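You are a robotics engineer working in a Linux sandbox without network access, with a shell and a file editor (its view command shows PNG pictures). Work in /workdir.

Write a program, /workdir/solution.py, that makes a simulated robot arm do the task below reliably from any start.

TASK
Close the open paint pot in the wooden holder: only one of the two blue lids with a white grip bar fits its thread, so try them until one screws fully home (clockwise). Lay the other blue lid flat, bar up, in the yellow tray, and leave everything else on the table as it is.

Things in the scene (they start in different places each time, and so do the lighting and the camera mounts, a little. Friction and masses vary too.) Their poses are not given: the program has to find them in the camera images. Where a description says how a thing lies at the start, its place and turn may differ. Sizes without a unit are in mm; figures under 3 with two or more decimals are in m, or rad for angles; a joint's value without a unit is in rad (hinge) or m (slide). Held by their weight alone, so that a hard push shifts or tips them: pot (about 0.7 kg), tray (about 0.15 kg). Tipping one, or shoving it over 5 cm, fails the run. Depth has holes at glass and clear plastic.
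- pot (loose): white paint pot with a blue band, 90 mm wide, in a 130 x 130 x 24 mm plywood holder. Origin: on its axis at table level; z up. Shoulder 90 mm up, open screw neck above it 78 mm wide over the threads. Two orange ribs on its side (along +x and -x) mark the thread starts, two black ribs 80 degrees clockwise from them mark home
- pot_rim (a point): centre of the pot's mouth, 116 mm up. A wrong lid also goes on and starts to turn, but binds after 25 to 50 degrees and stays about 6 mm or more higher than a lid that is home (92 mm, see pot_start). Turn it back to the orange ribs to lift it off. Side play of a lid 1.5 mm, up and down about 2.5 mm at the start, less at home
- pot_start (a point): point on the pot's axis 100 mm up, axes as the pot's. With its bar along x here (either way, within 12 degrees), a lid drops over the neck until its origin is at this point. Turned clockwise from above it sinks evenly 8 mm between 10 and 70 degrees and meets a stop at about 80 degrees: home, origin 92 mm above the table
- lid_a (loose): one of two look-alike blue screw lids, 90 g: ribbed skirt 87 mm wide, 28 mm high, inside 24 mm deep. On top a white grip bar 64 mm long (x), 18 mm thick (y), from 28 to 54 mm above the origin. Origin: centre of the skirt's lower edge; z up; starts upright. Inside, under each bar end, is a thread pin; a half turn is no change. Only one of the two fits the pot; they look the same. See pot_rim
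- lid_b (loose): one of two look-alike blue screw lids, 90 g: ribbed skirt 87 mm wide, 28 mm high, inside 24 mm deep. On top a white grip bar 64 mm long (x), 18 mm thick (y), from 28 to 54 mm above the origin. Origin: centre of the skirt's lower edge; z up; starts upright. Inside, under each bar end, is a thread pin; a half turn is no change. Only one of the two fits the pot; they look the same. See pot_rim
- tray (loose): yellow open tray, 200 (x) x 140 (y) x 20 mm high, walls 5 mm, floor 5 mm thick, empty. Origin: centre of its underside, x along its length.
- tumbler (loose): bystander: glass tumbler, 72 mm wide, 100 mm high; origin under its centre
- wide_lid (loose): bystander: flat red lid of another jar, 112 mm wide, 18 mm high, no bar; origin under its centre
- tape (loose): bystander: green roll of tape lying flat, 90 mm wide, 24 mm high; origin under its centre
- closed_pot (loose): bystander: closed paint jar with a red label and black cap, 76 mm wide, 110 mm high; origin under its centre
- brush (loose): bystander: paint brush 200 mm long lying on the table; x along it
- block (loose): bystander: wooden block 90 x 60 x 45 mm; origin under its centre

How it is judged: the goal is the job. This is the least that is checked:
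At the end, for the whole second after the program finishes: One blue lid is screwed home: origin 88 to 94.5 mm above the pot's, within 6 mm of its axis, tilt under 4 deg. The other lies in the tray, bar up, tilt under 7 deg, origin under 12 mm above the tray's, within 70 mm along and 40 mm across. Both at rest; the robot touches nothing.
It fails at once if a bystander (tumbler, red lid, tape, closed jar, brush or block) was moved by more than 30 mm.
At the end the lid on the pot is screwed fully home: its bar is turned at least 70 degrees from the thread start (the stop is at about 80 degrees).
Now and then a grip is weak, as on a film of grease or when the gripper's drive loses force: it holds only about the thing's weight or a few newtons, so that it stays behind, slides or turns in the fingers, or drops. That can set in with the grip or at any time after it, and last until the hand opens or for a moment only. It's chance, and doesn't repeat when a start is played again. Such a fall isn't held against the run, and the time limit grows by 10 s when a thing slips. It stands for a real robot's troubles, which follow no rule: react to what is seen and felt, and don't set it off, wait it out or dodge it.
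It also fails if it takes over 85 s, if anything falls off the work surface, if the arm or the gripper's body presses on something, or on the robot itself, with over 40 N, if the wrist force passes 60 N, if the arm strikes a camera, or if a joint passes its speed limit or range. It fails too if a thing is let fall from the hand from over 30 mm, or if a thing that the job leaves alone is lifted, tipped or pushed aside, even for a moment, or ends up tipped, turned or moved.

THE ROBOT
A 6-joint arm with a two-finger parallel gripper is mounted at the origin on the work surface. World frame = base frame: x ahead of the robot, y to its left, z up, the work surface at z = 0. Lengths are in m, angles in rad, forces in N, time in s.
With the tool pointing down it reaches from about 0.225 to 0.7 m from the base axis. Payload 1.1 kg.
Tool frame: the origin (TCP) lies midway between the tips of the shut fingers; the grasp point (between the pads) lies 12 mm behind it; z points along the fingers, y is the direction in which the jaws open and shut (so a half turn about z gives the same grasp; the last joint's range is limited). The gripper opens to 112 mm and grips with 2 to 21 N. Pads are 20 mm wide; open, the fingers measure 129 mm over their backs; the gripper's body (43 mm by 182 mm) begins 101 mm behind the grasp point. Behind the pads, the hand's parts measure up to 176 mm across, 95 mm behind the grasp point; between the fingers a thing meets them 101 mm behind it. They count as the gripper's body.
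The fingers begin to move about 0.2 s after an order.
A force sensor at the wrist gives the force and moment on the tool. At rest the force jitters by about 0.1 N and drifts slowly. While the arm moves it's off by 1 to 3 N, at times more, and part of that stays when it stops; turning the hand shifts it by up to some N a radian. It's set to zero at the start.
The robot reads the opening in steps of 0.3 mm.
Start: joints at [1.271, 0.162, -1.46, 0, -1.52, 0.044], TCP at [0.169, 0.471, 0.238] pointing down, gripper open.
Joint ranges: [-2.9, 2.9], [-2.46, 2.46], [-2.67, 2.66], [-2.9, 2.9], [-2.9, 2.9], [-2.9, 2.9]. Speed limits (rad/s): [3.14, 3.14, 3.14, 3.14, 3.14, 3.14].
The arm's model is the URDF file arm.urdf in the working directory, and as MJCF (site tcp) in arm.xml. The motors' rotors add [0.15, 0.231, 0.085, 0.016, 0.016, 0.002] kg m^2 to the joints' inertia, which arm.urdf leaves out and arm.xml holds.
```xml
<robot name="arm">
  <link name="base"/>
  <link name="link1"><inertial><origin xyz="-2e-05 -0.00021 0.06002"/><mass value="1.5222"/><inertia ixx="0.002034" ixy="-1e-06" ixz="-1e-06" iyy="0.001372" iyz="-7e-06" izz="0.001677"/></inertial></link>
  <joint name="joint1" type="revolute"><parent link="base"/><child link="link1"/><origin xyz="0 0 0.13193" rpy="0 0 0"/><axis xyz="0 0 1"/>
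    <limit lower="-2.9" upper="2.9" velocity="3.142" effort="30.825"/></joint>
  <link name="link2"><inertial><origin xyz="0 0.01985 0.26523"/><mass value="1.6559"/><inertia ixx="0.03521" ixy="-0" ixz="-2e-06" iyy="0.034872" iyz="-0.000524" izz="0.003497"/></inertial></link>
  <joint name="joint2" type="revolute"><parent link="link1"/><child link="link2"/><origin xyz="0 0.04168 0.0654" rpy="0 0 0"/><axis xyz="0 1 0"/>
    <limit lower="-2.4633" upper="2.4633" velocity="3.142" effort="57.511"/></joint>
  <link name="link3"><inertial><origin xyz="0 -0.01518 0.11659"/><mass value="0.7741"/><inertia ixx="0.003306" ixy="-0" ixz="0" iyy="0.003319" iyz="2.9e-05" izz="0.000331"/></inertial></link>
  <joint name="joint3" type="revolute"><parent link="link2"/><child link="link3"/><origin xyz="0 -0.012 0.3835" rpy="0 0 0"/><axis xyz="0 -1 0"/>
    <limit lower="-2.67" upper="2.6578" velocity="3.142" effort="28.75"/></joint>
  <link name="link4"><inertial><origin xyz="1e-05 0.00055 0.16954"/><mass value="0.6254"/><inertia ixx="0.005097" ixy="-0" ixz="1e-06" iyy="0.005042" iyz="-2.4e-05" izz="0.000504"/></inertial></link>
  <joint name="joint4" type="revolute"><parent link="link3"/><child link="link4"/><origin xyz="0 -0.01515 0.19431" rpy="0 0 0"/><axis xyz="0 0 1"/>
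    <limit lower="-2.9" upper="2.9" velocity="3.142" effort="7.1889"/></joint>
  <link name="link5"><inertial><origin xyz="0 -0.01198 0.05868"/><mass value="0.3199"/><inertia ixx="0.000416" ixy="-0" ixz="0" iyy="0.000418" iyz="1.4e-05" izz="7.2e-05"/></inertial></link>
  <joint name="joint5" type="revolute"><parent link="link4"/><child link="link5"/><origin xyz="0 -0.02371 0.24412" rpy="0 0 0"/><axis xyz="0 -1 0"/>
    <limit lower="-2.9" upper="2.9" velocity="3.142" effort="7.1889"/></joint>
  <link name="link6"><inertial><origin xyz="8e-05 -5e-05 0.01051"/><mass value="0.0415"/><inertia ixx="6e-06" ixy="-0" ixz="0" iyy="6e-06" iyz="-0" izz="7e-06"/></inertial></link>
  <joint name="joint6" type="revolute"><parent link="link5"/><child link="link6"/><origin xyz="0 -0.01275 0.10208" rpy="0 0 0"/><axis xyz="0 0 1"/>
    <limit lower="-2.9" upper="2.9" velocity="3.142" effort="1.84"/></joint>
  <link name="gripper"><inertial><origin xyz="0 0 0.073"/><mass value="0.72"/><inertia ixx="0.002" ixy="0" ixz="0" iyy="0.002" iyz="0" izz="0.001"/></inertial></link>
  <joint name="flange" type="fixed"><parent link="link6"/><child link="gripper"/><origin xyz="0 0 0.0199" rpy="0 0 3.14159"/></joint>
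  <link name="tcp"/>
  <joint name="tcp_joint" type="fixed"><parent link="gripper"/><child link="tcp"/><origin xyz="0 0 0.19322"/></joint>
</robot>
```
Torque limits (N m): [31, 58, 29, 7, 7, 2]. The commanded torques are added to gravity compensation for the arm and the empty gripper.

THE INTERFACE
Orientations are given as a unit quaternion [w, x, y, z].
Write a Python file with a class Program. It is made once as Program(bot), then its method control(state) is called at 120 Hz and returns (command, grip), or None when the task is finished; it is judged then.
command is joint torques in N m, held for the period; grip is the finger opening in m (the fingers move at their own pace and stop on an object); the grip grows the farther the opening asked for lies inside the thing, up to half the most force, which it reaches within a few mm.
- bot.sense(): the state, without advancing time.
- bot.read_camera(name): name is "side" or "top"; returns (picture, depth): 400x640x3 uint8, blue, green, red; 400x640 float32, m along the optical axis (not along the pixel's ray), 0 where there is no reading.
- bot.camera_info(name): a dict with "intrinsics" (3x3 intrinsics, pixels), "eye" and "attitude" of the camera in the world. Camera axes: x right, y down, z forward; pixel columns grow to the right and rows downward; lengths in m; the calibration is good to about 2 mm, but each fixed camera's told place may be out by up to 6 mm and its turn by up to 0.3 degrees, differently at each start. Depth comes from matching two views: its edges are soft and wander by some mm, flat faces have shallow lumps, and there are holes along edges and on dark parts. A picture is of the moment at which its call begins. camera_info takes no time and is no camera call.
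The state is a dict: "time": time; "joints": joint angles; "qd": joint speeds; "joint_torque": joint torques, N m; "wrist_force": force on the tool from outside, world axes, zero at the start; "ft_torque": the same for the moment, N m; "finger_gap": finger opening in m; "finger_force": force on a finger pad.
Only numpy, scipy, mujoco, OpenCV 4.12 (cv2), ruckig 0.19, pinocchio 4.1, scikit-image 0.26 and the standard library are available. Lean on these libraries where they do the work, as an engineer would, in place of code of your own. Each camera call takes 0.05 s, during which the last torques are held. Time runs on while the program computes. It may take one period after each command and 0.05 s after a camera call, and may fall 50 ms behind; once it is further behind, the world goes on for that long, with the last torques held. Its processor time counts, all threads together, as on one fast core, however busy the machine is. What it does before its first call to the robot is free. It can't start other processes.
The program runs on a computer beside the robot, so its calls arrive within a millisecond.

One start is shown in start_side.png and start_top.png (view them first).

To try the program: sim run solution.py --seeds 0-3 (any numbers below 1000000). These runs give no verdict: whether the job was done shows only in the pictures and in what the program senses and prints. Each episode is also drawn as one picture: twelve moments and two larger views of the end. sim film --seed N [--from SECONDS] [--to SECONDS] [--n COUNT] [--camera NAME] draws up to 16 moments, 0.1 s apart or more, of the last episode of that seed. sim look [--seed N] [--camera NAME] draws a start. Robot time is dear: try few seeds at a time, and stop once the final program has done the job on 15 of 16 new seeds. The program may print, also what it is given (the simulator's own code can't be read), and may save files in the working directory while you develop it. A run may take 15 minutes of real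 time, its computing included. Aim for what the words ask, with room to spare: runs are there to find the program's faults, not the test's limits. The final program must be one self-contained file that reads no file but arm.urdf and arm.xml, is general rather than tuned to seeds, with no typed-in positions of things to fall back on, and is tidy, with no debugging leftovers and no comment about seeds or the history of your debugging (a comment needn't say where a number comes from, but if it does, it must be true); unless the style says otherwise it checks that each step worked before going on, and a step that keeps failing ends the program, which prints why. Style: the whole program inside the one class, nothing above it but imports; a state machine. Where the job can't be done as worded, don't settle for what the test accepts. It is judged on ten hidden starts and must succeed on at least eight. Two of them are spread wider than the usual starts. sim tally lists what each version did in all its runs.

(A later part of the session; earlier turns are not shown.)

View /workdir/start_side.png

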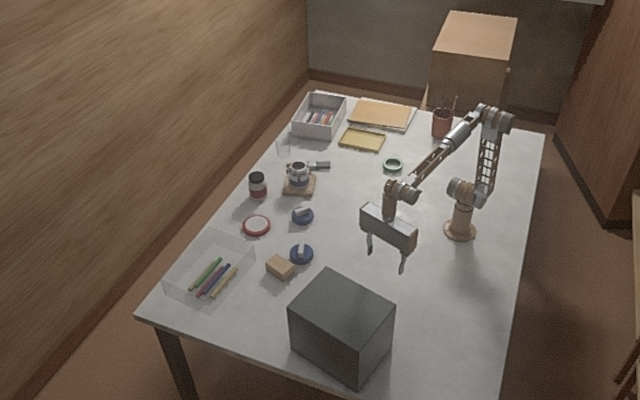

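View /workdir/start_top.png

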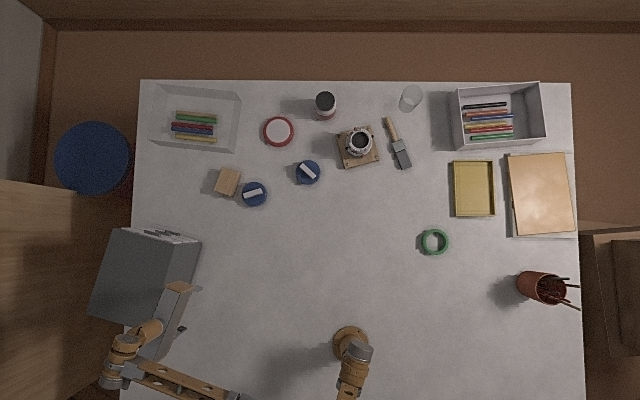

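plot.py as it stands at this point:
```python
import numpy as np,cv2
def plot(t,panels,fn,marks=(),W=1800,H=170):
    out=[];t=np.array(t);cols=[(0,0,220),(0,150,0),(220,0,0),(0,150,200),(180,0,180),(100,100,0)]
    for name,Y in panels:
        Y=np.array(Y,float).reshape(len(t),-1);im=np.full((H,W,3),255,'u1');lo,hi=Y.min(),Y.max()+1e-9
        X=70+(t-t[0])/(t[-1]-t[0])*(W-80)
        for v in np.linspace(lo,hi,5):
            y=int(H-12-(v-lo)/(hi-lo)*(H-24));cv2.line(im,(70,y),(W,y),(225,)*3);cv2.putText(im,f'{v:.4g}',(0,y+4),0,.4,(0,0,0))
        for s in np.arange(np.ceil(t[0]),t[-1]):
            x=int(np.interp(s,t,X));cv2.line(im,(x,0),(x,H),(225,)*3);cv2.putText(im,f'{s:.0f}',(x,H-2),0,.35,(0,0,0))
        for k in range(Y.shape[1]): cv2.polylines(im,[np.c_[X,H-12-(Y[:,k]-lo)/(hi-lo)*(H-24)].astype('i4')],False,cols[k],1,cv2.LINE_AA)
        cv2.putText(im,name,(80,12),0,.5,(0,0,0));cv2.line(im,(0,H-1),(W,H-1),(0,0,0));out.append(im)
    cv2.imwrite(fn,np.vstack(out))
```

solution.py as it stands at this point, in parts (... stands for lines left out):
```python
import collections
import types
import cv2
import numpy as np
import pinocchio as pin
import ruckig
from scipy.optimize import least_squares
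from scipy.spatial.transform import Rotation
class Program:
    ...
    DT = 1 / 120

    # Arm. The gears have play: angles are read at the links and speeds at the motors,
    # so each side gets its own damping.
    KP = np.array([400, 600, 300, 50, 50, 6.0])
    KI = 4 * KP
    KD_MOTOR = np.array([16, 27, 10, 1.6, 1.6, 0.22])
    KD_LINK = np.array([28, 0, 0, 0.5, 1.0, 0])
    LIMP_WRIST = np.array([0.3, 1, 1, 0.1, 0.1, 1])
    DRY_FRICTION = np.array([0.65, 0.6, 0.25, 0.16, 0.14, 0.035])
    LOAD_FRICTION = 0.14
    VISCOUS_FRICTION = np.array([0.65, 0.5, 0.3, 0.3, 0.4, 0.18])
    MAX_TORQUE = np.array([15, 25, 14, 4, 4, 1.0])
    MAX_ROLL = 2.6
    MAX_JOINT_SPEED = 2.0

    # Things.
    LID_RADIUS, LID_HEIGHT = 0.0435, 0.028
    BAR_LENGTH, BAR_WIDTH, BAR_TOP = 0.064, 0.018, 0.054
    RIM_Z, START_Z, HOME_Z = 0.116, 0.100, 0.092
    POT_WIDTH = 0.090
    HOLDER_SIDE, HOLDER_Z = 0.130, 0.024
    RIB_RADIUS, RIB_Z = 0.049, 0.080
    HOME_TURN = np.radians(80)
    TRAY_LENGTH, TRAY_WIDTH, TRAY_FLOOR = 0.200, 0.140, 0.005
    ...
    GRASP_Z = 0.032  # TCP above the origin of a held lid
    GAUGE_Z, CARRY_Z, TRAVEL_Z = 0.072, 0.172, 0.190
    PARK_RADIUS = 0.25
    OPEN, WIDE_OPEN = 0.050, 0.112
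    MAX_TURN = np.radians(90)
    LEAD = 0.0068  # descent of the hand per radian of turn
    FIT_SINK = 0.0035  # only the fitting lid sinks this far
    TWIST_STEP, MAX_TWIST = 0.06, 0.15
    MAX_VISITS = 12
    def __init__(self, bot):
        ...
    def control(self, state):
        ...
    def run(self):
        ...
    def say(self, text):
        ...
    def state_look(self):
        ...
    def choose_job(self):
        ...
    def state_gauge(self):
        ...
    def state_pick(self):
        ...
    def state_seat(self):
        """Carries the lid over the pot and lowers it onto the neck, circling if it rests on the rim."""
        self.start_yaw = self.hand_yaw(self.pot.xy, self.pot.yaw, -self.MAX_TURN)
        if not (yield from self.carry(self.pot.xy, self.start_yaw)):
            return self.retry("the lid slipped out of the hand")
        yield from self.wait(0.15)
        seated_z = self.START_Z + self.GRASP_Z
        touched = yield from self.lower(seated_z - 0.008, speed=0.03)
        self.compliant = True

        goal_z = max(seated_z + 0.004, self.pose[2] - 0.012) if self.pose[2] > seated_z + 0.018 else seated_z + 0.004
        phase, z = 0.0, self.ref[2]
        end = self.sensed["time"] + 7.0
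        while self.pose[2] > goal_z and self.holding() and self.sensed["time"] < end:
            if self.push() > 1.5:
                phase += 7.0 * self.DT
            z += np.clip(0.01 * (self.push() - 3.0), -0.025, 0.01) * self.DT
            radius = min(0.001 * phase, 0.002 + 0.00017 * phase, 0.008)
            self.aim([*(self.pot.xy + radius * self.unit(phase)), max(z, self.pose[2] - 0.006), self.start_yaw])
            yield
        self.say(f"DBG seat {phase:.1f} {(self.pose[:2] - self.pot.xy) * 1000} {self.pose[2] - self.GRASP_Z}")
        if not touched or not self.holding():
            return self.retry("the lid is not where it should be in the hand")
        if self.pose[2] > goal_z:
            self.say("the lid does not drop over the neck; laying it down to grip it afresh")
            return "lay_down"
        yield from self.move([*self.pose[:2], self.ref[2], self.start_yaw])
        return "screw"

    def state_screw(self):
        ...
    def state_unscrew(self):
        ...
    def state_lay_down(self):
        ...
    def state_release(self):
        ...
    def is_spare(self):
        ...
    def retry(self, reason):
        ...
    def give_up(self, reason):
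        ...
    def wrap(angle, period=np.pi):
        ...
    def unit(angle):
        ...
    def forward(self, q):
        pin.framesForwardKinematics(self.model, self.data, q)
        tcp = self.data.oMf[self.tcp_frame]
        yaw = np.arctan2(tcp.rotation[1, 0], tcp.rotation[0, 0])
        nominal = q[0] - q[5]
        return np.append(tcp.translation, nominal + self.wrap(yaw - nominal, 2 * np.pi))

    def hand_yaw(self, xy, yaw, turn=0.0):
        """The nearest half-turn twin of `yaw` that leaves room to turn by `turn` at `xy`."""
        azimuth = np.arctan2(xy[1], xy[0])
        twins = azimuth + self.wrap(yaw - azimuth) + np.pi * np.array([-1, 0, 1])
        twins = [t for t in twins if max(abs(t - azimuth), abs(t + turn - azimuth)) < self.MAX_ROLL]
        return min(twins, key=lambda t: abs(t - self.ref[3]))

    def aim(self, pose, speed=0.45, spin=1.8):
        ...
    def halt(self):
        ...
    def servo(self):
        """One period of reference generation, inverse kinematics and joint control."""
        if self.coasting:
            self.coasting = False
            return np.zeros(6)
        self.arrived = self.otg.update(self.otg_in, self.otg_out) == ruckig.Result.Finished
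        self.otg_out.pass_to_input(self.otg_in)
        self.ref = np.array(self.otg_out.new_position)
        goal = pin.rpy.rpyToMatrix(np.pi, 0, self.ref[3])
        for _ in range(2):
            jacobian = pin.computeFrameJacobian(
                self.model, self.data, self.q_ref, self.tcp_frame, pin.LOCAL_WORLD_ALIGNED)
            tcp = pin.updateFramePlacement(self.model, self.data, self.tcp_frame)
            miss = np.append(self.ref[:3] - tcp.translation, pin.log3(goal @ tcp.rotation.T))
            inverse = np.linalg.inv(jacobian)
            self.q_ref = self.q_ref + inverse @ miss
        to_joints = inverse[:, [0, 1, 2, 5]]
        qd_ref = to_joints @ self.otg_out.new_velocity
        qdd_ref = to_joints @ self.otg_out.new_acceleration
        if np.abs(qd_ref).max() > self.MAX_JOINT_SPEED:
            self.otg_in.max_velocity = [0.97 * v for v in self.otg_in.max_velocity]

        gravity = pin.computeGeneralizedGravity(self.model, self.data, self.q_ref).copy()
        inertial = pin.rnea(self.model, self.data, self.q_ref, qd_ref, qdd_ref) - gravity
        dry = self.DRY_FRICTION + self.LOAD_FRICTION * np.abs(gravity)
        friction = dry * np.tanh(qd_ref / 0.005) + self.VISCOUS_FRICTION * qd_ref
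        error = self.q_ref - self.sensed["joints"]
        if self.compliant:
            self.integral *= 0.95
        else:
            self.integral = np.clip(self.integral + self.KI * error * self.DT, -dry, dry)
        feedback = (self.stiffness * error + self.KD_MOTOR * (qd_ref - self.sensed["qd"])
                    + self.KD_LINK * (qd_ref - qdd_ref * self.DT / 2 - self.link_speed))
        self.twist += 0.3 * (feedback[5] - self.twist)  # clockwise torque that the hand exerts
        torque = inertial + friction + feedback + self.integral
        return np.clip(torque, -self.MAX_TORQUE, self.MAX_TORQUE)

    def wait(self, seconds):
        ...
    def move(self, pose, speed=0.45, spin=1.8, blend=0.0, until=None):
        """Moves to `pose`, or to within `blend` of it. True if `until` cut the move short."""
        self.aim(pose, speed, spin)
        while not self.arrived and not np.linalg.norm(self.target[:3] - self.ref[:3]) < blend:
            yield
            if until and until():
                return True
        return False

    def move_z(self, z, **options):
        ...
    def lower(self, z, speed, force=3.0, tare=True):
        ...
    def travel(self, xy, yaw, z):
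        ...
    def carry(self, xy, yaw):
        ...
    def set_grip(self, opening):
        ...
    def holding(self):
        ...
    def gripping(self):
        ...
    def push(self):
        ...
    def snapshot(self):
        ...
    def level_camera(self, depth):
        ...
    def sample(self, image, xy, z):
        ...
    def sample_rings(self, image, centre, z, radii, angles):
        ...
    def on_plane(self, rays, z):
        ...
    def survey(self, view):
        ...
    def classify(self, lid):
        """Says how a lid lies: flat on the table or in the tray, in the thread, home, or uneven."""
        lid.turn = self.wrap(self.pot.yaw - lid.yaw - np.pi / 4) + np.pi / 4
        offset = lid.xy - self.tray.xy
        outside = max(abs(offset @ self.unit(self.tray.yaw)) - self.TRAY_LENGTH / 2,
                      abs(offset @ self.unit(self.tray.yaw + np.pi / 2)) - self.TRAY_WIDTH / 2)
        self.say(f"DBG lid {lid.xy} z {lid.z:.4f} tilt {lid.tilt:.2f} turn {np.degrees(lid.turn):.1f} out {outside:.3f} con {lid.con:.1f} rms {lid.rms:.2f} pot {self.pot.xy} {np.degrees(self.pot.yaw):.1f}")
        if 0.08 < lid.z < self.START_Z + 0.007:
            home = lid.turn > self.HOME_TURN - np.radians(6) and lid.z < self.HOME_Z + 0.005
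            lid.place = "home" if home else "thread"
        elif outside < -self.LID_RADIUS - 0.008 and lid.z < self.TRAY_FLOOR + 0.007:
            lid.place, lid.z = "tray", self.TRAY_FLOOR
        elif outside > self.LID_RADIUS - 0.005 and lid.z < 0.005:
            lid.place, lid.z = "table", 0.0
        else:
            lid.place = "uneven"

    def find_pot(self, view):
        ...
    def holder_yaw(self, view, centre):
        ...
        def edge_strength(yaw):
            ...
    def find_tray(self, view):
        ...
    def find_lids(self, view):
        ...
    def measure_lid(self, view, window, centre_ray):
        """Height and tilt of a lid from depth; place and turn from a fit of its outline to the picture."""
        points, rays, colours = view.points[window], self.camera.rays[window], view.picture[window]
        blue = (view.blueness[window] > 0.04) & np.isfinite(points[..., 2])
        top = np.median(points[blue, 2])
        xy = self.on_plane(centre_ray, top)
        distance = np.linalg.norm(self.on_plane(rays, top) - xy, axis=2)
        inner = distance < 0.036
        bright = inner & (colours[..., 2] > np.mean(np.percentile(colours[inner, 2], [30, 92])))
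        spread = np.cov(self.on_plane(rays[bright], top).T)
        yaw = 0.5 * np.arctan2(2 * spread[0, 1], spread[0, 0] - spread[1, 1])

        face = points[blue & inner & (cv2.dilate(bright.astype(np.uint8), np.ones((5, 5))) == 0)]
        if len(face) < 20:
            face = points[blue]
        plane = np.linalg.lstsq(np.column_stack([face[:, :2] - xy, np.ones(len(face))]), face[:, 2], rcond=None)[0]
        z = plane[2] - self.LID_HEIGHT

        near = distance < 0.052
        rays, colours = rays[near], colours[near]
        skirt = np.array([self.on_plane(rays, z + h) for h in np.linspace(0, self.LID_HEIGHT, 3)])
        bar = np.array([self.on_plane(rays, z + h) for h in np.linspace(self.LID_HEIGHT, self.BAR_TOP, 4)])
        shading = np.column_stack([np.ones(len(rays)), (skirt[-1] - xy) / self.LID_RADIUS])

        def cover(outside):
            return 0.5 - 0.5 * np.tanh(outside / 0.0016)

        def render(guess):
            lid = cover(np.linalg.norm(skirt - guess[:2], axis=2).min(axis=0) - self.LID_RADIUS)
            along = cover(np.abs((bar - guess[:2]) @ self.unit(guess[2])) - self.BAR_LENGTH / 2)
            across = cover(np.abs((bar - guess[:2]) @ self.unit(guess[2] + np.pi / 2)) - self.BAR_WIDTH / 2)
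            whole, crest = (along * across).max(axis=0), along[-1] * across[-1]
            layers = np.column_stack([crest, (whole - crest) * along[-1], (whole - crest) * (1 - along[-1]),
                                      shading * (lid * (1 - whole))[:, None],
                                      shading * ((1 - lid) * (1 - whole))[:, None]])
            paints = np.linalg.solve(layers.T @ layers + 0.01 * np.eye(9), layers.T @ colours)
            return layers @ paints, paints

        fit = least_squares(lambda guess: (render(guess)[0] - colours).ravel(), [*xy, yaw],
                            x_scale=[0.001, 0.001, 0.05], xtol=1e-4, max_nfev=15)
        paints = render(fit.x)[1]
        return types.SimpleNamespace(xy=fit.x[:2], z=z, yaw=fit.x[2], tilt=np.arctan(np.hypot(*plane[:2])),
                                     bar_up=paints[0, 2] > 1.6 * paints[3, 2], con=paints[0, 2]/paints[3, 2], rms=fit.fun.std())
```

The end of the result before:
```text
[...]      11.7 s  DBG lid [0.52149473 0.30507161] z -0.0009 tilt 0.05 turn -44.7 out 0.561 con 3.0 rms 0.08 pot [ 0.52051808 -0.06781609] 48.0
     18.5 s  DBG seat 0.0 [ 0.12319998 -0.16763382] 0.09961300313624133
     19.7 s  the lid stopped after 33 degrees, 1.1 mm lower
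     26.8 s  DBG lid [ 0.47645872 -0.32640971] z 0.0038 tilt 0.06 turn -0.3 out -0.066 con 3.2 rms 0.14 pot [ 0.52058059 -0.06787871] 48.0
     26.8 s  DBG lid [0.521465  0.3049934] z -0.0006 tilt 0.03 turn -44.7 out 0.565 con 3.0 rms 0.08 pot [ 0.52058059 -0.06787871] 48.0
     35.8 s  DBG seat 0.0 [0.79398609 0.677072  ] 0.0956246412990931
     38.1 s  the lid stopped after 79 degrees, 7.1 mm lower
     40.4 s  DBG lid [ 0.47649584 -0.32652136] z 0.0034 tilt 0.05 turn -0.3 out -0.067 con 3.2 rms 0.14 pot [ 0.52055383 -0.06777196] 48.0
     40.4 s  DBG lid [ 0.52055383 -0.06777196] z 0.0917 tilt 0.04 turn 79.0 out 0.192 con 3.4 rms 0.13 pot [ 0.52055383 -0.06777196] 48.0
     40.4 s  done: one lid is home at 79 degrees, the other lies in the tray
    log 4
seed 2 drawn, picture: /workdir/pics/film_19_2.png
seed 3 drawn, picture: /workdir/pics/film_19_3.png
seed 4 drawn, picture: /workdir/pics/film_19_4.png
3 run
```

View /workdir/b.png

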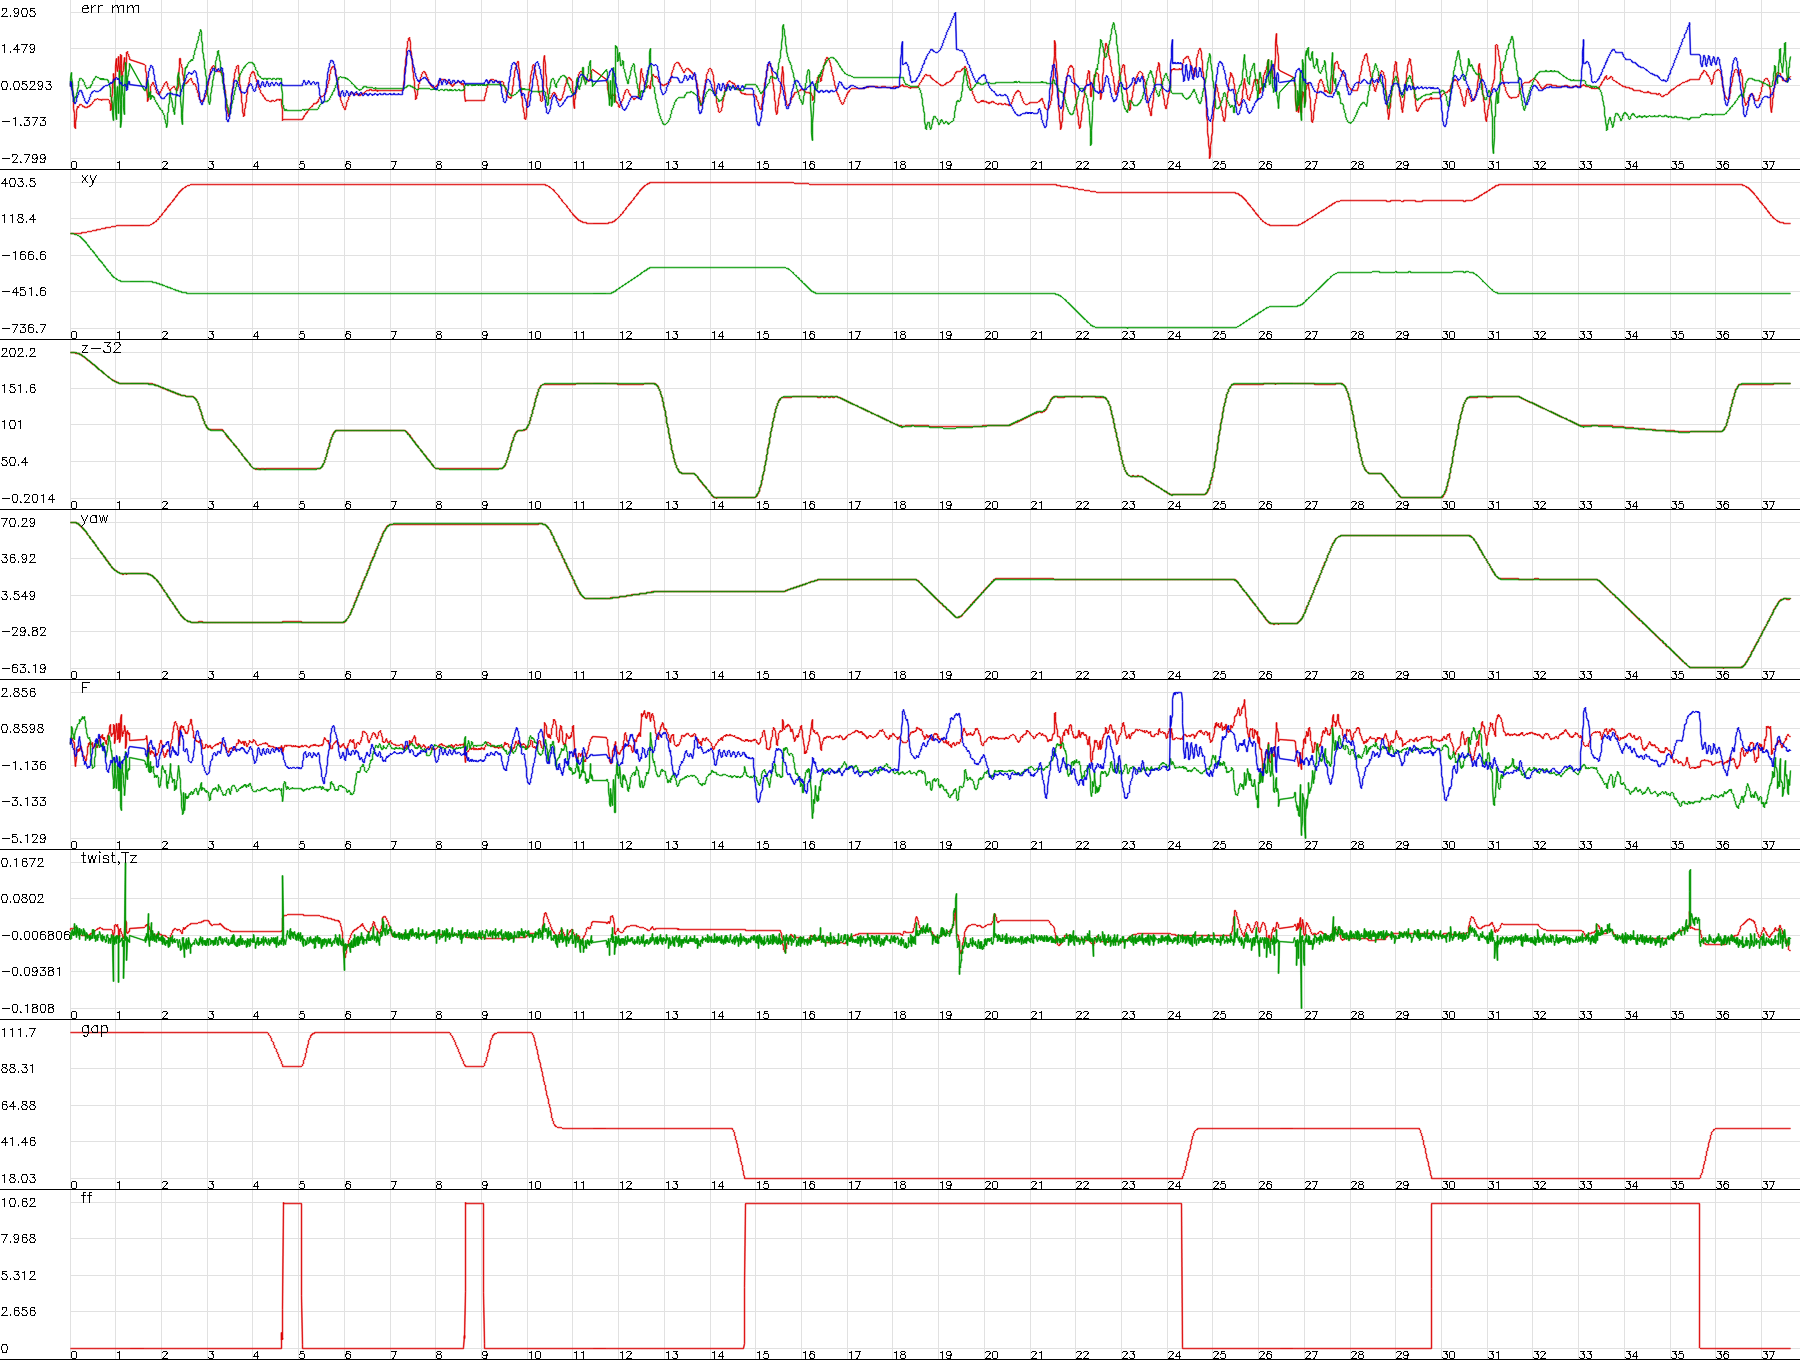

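```bash
cd /workdir; python3 - <<'E'
import pickle,numpy as np,cv2
from plot import plot
for k in (2,3,4):
    L,V=pickle.load(open(f'logs/{k}.pkl','rb'))
    v=np.array([l['qd'] for l in L]);t=np.array([l['time'] for l in L]);print(k,abs(v).max(0).round(2),t[abs(v).argmax(0)])
L,V=pickle.load(open('logs/3.pkl','rb'))
L=[l for l in L if 25<l['time']<31]
g=lambda k:np.array([l[k] for l in L])
plot(g('time'),[('qd',g('qd')),('ref',g('ref')),('tau',g('tau')),('F',g('wrist_force'))],'b.png')
out=[]
for x in V[2:]:
    c=x['camera'];q=c.projection@(np.array([.473,-.379,.03])-c.eye);u,v=(q[:2]/q[2]).astype(int);w=np.s_[v-35:v+35,u-35:u+35]
    out+= [cv2.resize(np.clip(x['view'].picture[w]*170,0,255).astype('u1'),None,fx=6,fy=6),cv2.resize(cv2.applyColorMap(np.clip(np.nan_to_num(x['view'].points[w][...,2])/.06*255,0,255).astype('u1'),cv2.COLORMAP_TURBO),None,fx=6,fy=6,interpolation=0)]
cv2.imwrite('a.png',np.hstack(out))
E
```

View /workdir/b.png

View /workdir/a.png

```text
2 [1.38 1.38 1.49 0.32 0.84 1.59] [27.0417 25.9917 12.4583  1.1083 25.125   6.775 ]
3 [1.67 1.43 1.64 0.32 0.8  2.44] [28.5167 27.4167 27.1167  1.1083 26.5    12.0833]
4 [1.78 1.39 1.43 0.35 0.82 2.4 ] [27.3833 12.3917 25.9167  1.1083 25.325  27.4   ]
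```

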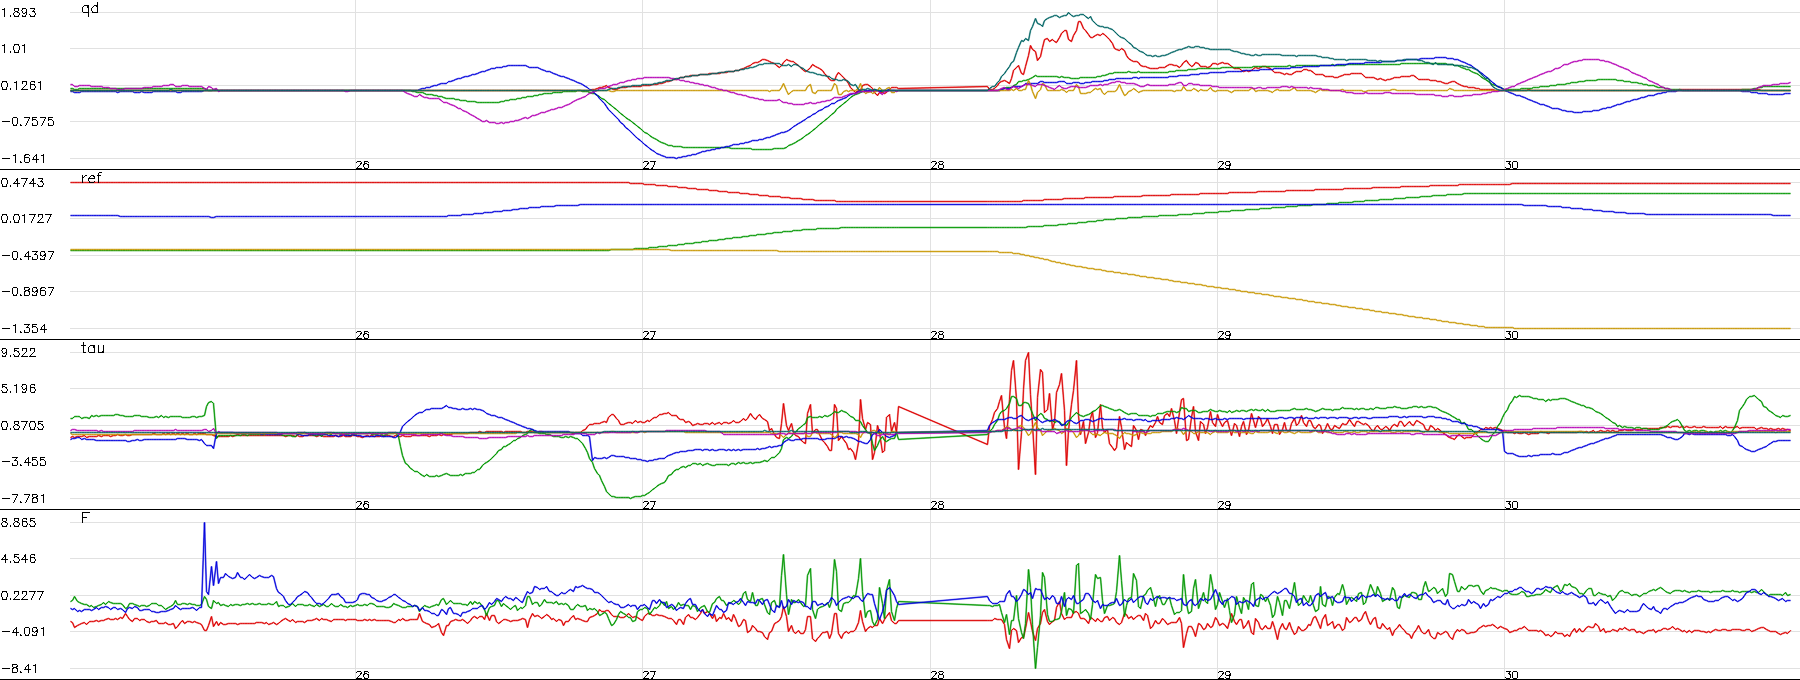

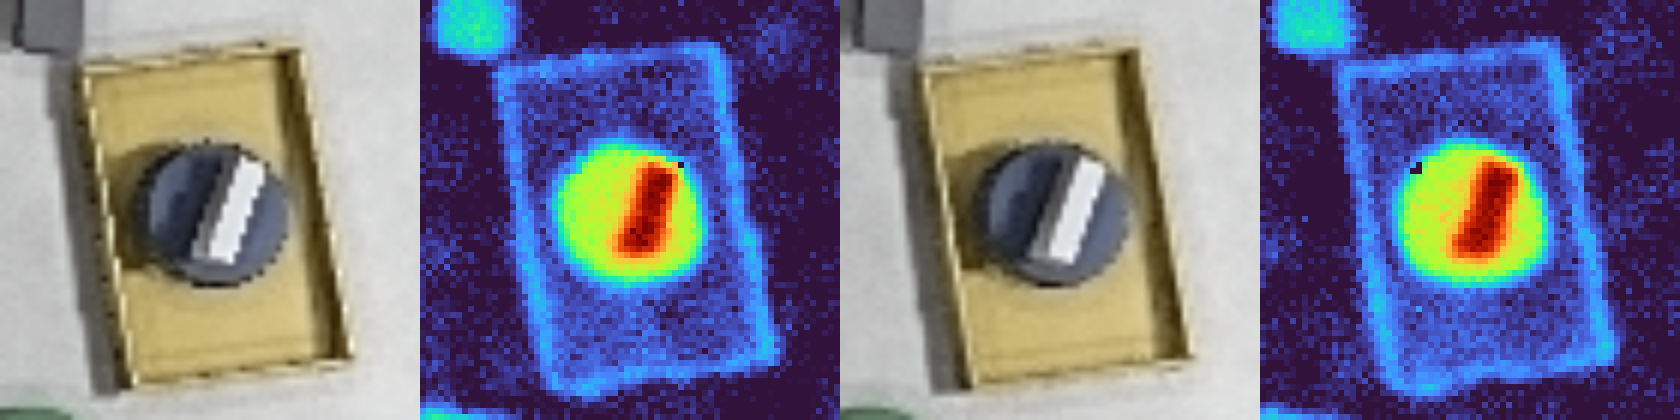

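```bash
cd /workdir; python3 - <<'E'
import pickle,numpy as np,pinocchio as pin
from solution import Program
for k in (0,1,2,3,4):
    L,V=pickle.load(open(f'logs/{k}.pkl','rb'))
    q=np.array([l['joints'] for l in L]);t=np.array([l['time'] for l in L]);v=np.diff(q,axis=0)/np.diff(t)[:,None];print(k,abs(v).max(0).round(2),t[abs(v).argmax(0)])
i=abs(v[:,5]).argmax()
for j in range(i-25,i+20,2): print(t[j],v[j,[0,5]].round(2),L[j]['qd'][[0,5]].round(2),L[j]['tau'][[0,5]].round(2))
m=pin.buildModelFromUrdf('arm.urdf');d=m.createData()
for l in L[::300]: print(np.hypot(*l['pose'][:2]).round(2),pin.crba(m,d,l['joints'])[0,0].round(2))
E
```

```text
0 [1.36 1.28 1.3  0.29 0.97 2.33] [ 0.9417 34.35   23.55    1.3917 26.35    5.725 ]
1 [1.4  0.85 1.28 0.3  0.97 2.31] [ 1.2167 13.3167 10.8917 13.9417 27.9167  6.225 ]
2 [1.48 1.41 1.53 0.64 0.91 1.91] [27.     25.9917 12.4917  1.1    25.1167  6.7917]
3 [1.6  1.47 1.68 0.71 0.9  3.18] [28.4667 27.4167 27.1    12.0417 26.5167 12.0667]
4 [1.73 1.42 1.47 0.59 0.9  3.1 ] [27.3917 12.3667 25.9     1.1    25.3417 27.3833]
27.175 [0.78 1.34] [0.57 0.71] [0.07 0.22]
27.1917 [0.6  1.04] [0.32 0.88] [2.09 0.22]
27.2083 [0.52 0.93] [0.62 0.97] [9.66 0.28]
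27.225 [0.95 1.57] [1.03 1.15] [3.97 0.33]
27.2417 [0.98 1.65] [0.86 1.37] [-3.15  0.32]
27.2583 [0.9  1.58] [0.86 1.48] [7.39 0.36]
27.275 [1.1  2.05] [1.27 1.64] [2.74 0.38]
27.2917 [1.36 2.34] [1.21 1.77] [1.56 0.39]
27.3083 [1.2  2.15] [1.15 1.85] [4.82 0.41]
27.325 [1.45 2.42] [1.41 1.98] [7.44 0.45]
27.3417 [1.64 2.65] [1.43 2.12] [-3.99  0.44]
27.3583 [1.23 2.18] [1.23 2.17] [2.53 0.45]
27.375 [1.41 2.86] [1.65 2.17] [7.5  0.49]
27.3917 [1.73 3.03] [1.56 2.26] [-3.68  0.42]
27.4083 [1.45 2.25] [1.15 2.19] [3.09 0.39]
27.425 [1.41 2.39] [1.37 2.08] [4.56 0.41]
27.4417 [1.36 2.46] [1.38 2.02] [-1.19  0.36]
27.4583 [1.28 2.35] [1.27 1.86] [1.35 0.32]
27.475 [1.2  1.86] [1.23 1.78] [-0.54  0.25]
27.4917 [1.14 1.77] [1.14 1.5 ] [0.06 0.27]
27.5083 [1.03 1.56] [1.05 1.38] [-0.52  0.25]
27.525 [0.95 1.47] [0.97 1.28] [-0.98  0.24]
27.5417 [0.85 1.36] [0.86 1.2 ] [-0.39  0.24]
0.5 0.43
0.52 0.49
0.52 0.5
0.52 0.5
0.52 0.48
0.46 0.37
0.47 0.37
0.52 0.49
0.53 0.49
0.58 0.62
0.58 0.61
0.5 0.44
0.6 0.71
0.52 0.48
0.53 0.5
0.53 0.5
```

```bash
cd /workdir; cat > edit2.py <<'E'
s=open('solution.py').read()
def rep(a,b):
    global s
    assert s.count(a)==1,(a,s.count(a)); s=s.replace(a,b)
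rep('MAX_JOINT_SPEED = 2.0','MAX_JOINT_SPEED = 1.7')
rep('''    KD_LINK = np.array([28, 0, 0, 0.5, 1.0, 0])
''','''    KD_LINK_PER_INERTIA = np.array([45, 0, 0, 10, 25, 0])
''')
rep('''        goal = pin.rpy.rpyToMatrix(np.pi, 0, self.ref[3])
        for _ in range(2):
            jacobian = pin.computeFrameJacobian(
                self.model, self.data, self.q_ref, self.tcp_frame, pin.LOCAL_WORLD_ALIGNED)
            tcp = pin.updateFramePlacement(self.model, self.data, self.tcp_frame)
            miss = np.append(self.ref[:3] - tcp.translation, pin.log3(goal @ tcp.rotation.T))
            inverse = np.linalg.inv(jacobian)
            self.q_ref = self.q_ref + inverse @ miss
        to_joints = inverse[:, [0, 1, 2, 5]]
''','''        self.q_ref, to_joints = self.inverse(self.ref, self.q_ref)
''')
rep('''        if np.abs(qd_ref).max() > self.MAX_JOINT_SPEED:
            self.otg_in.max_velocity = [0.97 * v for v in self.otg_in.max_velocity]
''','')
rep('''    def hand_yaw(''','''    def inverse(self, pose, q):
        """Joint angles for `pose`, from a close guess `q`, and the map from pose rates to joint rates."""
        goal = pin.rpy.rpyToMatrix(np.pi, 0, pose[3])
        for _ in range(2):
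            jacobian = pin.computeFrameJacobian(self.model, self.data, q, self.tcp_frame, pin.LOCAL_WORLD_ALIGNED)
            tcp = pin.updateFramePlacement(self.model, self.data, self.tcp_frame)
            to_joints = np.linalg.inv(jacobian)
            q = q + to_joints @ np.append(pose[:3] - tcp.translation, pin.log3(goal @ tcp.rotation.T))
        return q, to_joints[:, [0, 1, 2, 5]]

    def hand_yaw(''')
rep('''        feedback = (self.stiffness''','''        link_damping = self.KD_LINK_PER_INERTIA * np.diag(pin.crba(self.model, self.data, self.q_ref) - np.diag(self.model.armature))
        feedback = (self.stiffness''')
rep('self.KD_LINK * (','link_damping * (')
rep('''        self.aim(pose, speed, spin)
        while''','''        pose = np.array(pose, float)
        stretched = np.sqrt(max(self.MAX_STRETCH ** 2 - pose[:2] @ pose[:2], 0.0)) - self.WRIST_OVER_SHOULDER
        pose[2] = min(pose[2], max(stretched, self.RIM_Z))
        way = pose - self.ref
        rates = way / max(np.abs(way / [speed, speed, speed, spin]).max(), 0.1)
        q, peak = self.q_ref, self.MAX_JOINT_SPEED
        for waypoint in np.linspace(self.ref, pose, 12):
            q, to_joints = self.inverse(waypoint, q)
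            peak = max(peak, np.abs(to_joints @ rates).max())
        pace = self.MAX_JOINT_SPEED / peak
        self.aim(pose, speed * pace, spin * pace)
        while''')
rep('''    MAX_ROLL = 2.6
''','''    MAX_ROLL = 2.6
    MAX_STRETCH = 0.805  # shoulder to wrist
    WRIST_OVER_SHOULDER = 0.118  # with the TCP at z = 0
''')
rep('max(seated_z + 0.004, self.pose[2] - 0.012) if self.pose[2] > seated_z + 0.018 else seated_z + 0.004','max(seated_z + 0.004, self.pose[2] - 0.012)')
rep('''        face = points[blue & inner & (cv2.dilate(bright.astype(np.uint8), np.ones((5, 5))) == 0)]
        if len(face) < 20:
            face = points[blue]
        plane = np.linalg.lstsq(np.column_stack([face[:, :2] - xy, np.ones(len(face))]), face[:, 2], rcond=None)[0]
        z = plane[2] - self.LID_HEIGHT
''','''        z = top - self.LID_HEIGHT
''')
rep(' tilt=np.arctan(np.hypot(*plane[:2])),','')
rep(' tilt {lid.tilt:.2f}','')
rep('Height and tilt of a lid','Height of a lid')
open('solution.py','w').write(s)
E
python3 edit2.py
cat > vt2.py <<'E'
import pickle,numpy as np,glob,pinocchio as pin
exec(open('vt.py').read().split('out=[]')[0])
p=Program(Bot(None))
print(np.diag(pin.crba(p.model,p.data,p.q_ref))-p.model.armature)
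for f in sorted(glob.glob('logs/*.pkl')):
    L,V=pickle.load(open(f,'rb'))
    o=[]
    for x in V:
        p.camera=x['camera'];v=x['view']
        for l in p.find_lids(v):
            near=np.linalg.norm(v.points[...,:2]-l.xy,axis=2)<.036
            o.append(f"{l.z*1e3:.1f}/{np.percentile(v.blueness[near],60):.2f}")
    print(f,*o)
E
python3 vt2.py; OMP_NUM_THREADS=1 python3 vt.py | grep -o "'z': [-0-9.]*" | cut -d' ' -f2 | xargs
```

```text
[0.43323515 0.80762694 0.34826093 0.03326789 0.03142398 0.001007  ]
logs/0.pkl -1.1/0.17 -1.9/0.16 91.8/0.15 4.6/0.15
logs/1.pkl -1.5/0.19 -2.2/0.18 91.7/0.18 3.0/0.12
logs/2.pkl -0.3/0.18 -3.0/0.13 -0.7/0.18 -2.7/0.13 -1.1/0.18 4.0/0.16 92.4/0.18 4.0/0.16
logs/3.pkl -1.5/0.17 -0.4/0.15 -1.3/0.17 -1.0/0.15 -1.5/0.16 4.2/0.09 91.7/0.15 5.0/0.09
logs/4.pkl -0.8/0.16 -1.0/0.17 -0.8/0.17 -1.5/0.16 -1.7/0.16 4.6/0.14 91.7/0.17 4.3/0.13
-0.0018 -0.0021 -0.0013 -0.002 -0.0007 -0.0013 -0.001 -0.0031 -0.0009 -0.0007 -0.0008 -0.0019 -0.0006 -0.0025 -0.001 -0.0032 -0.0025 -0.0031 -0.0021 -0.0016 -0.001 -0.0017 -0.0015 -0.0008
```

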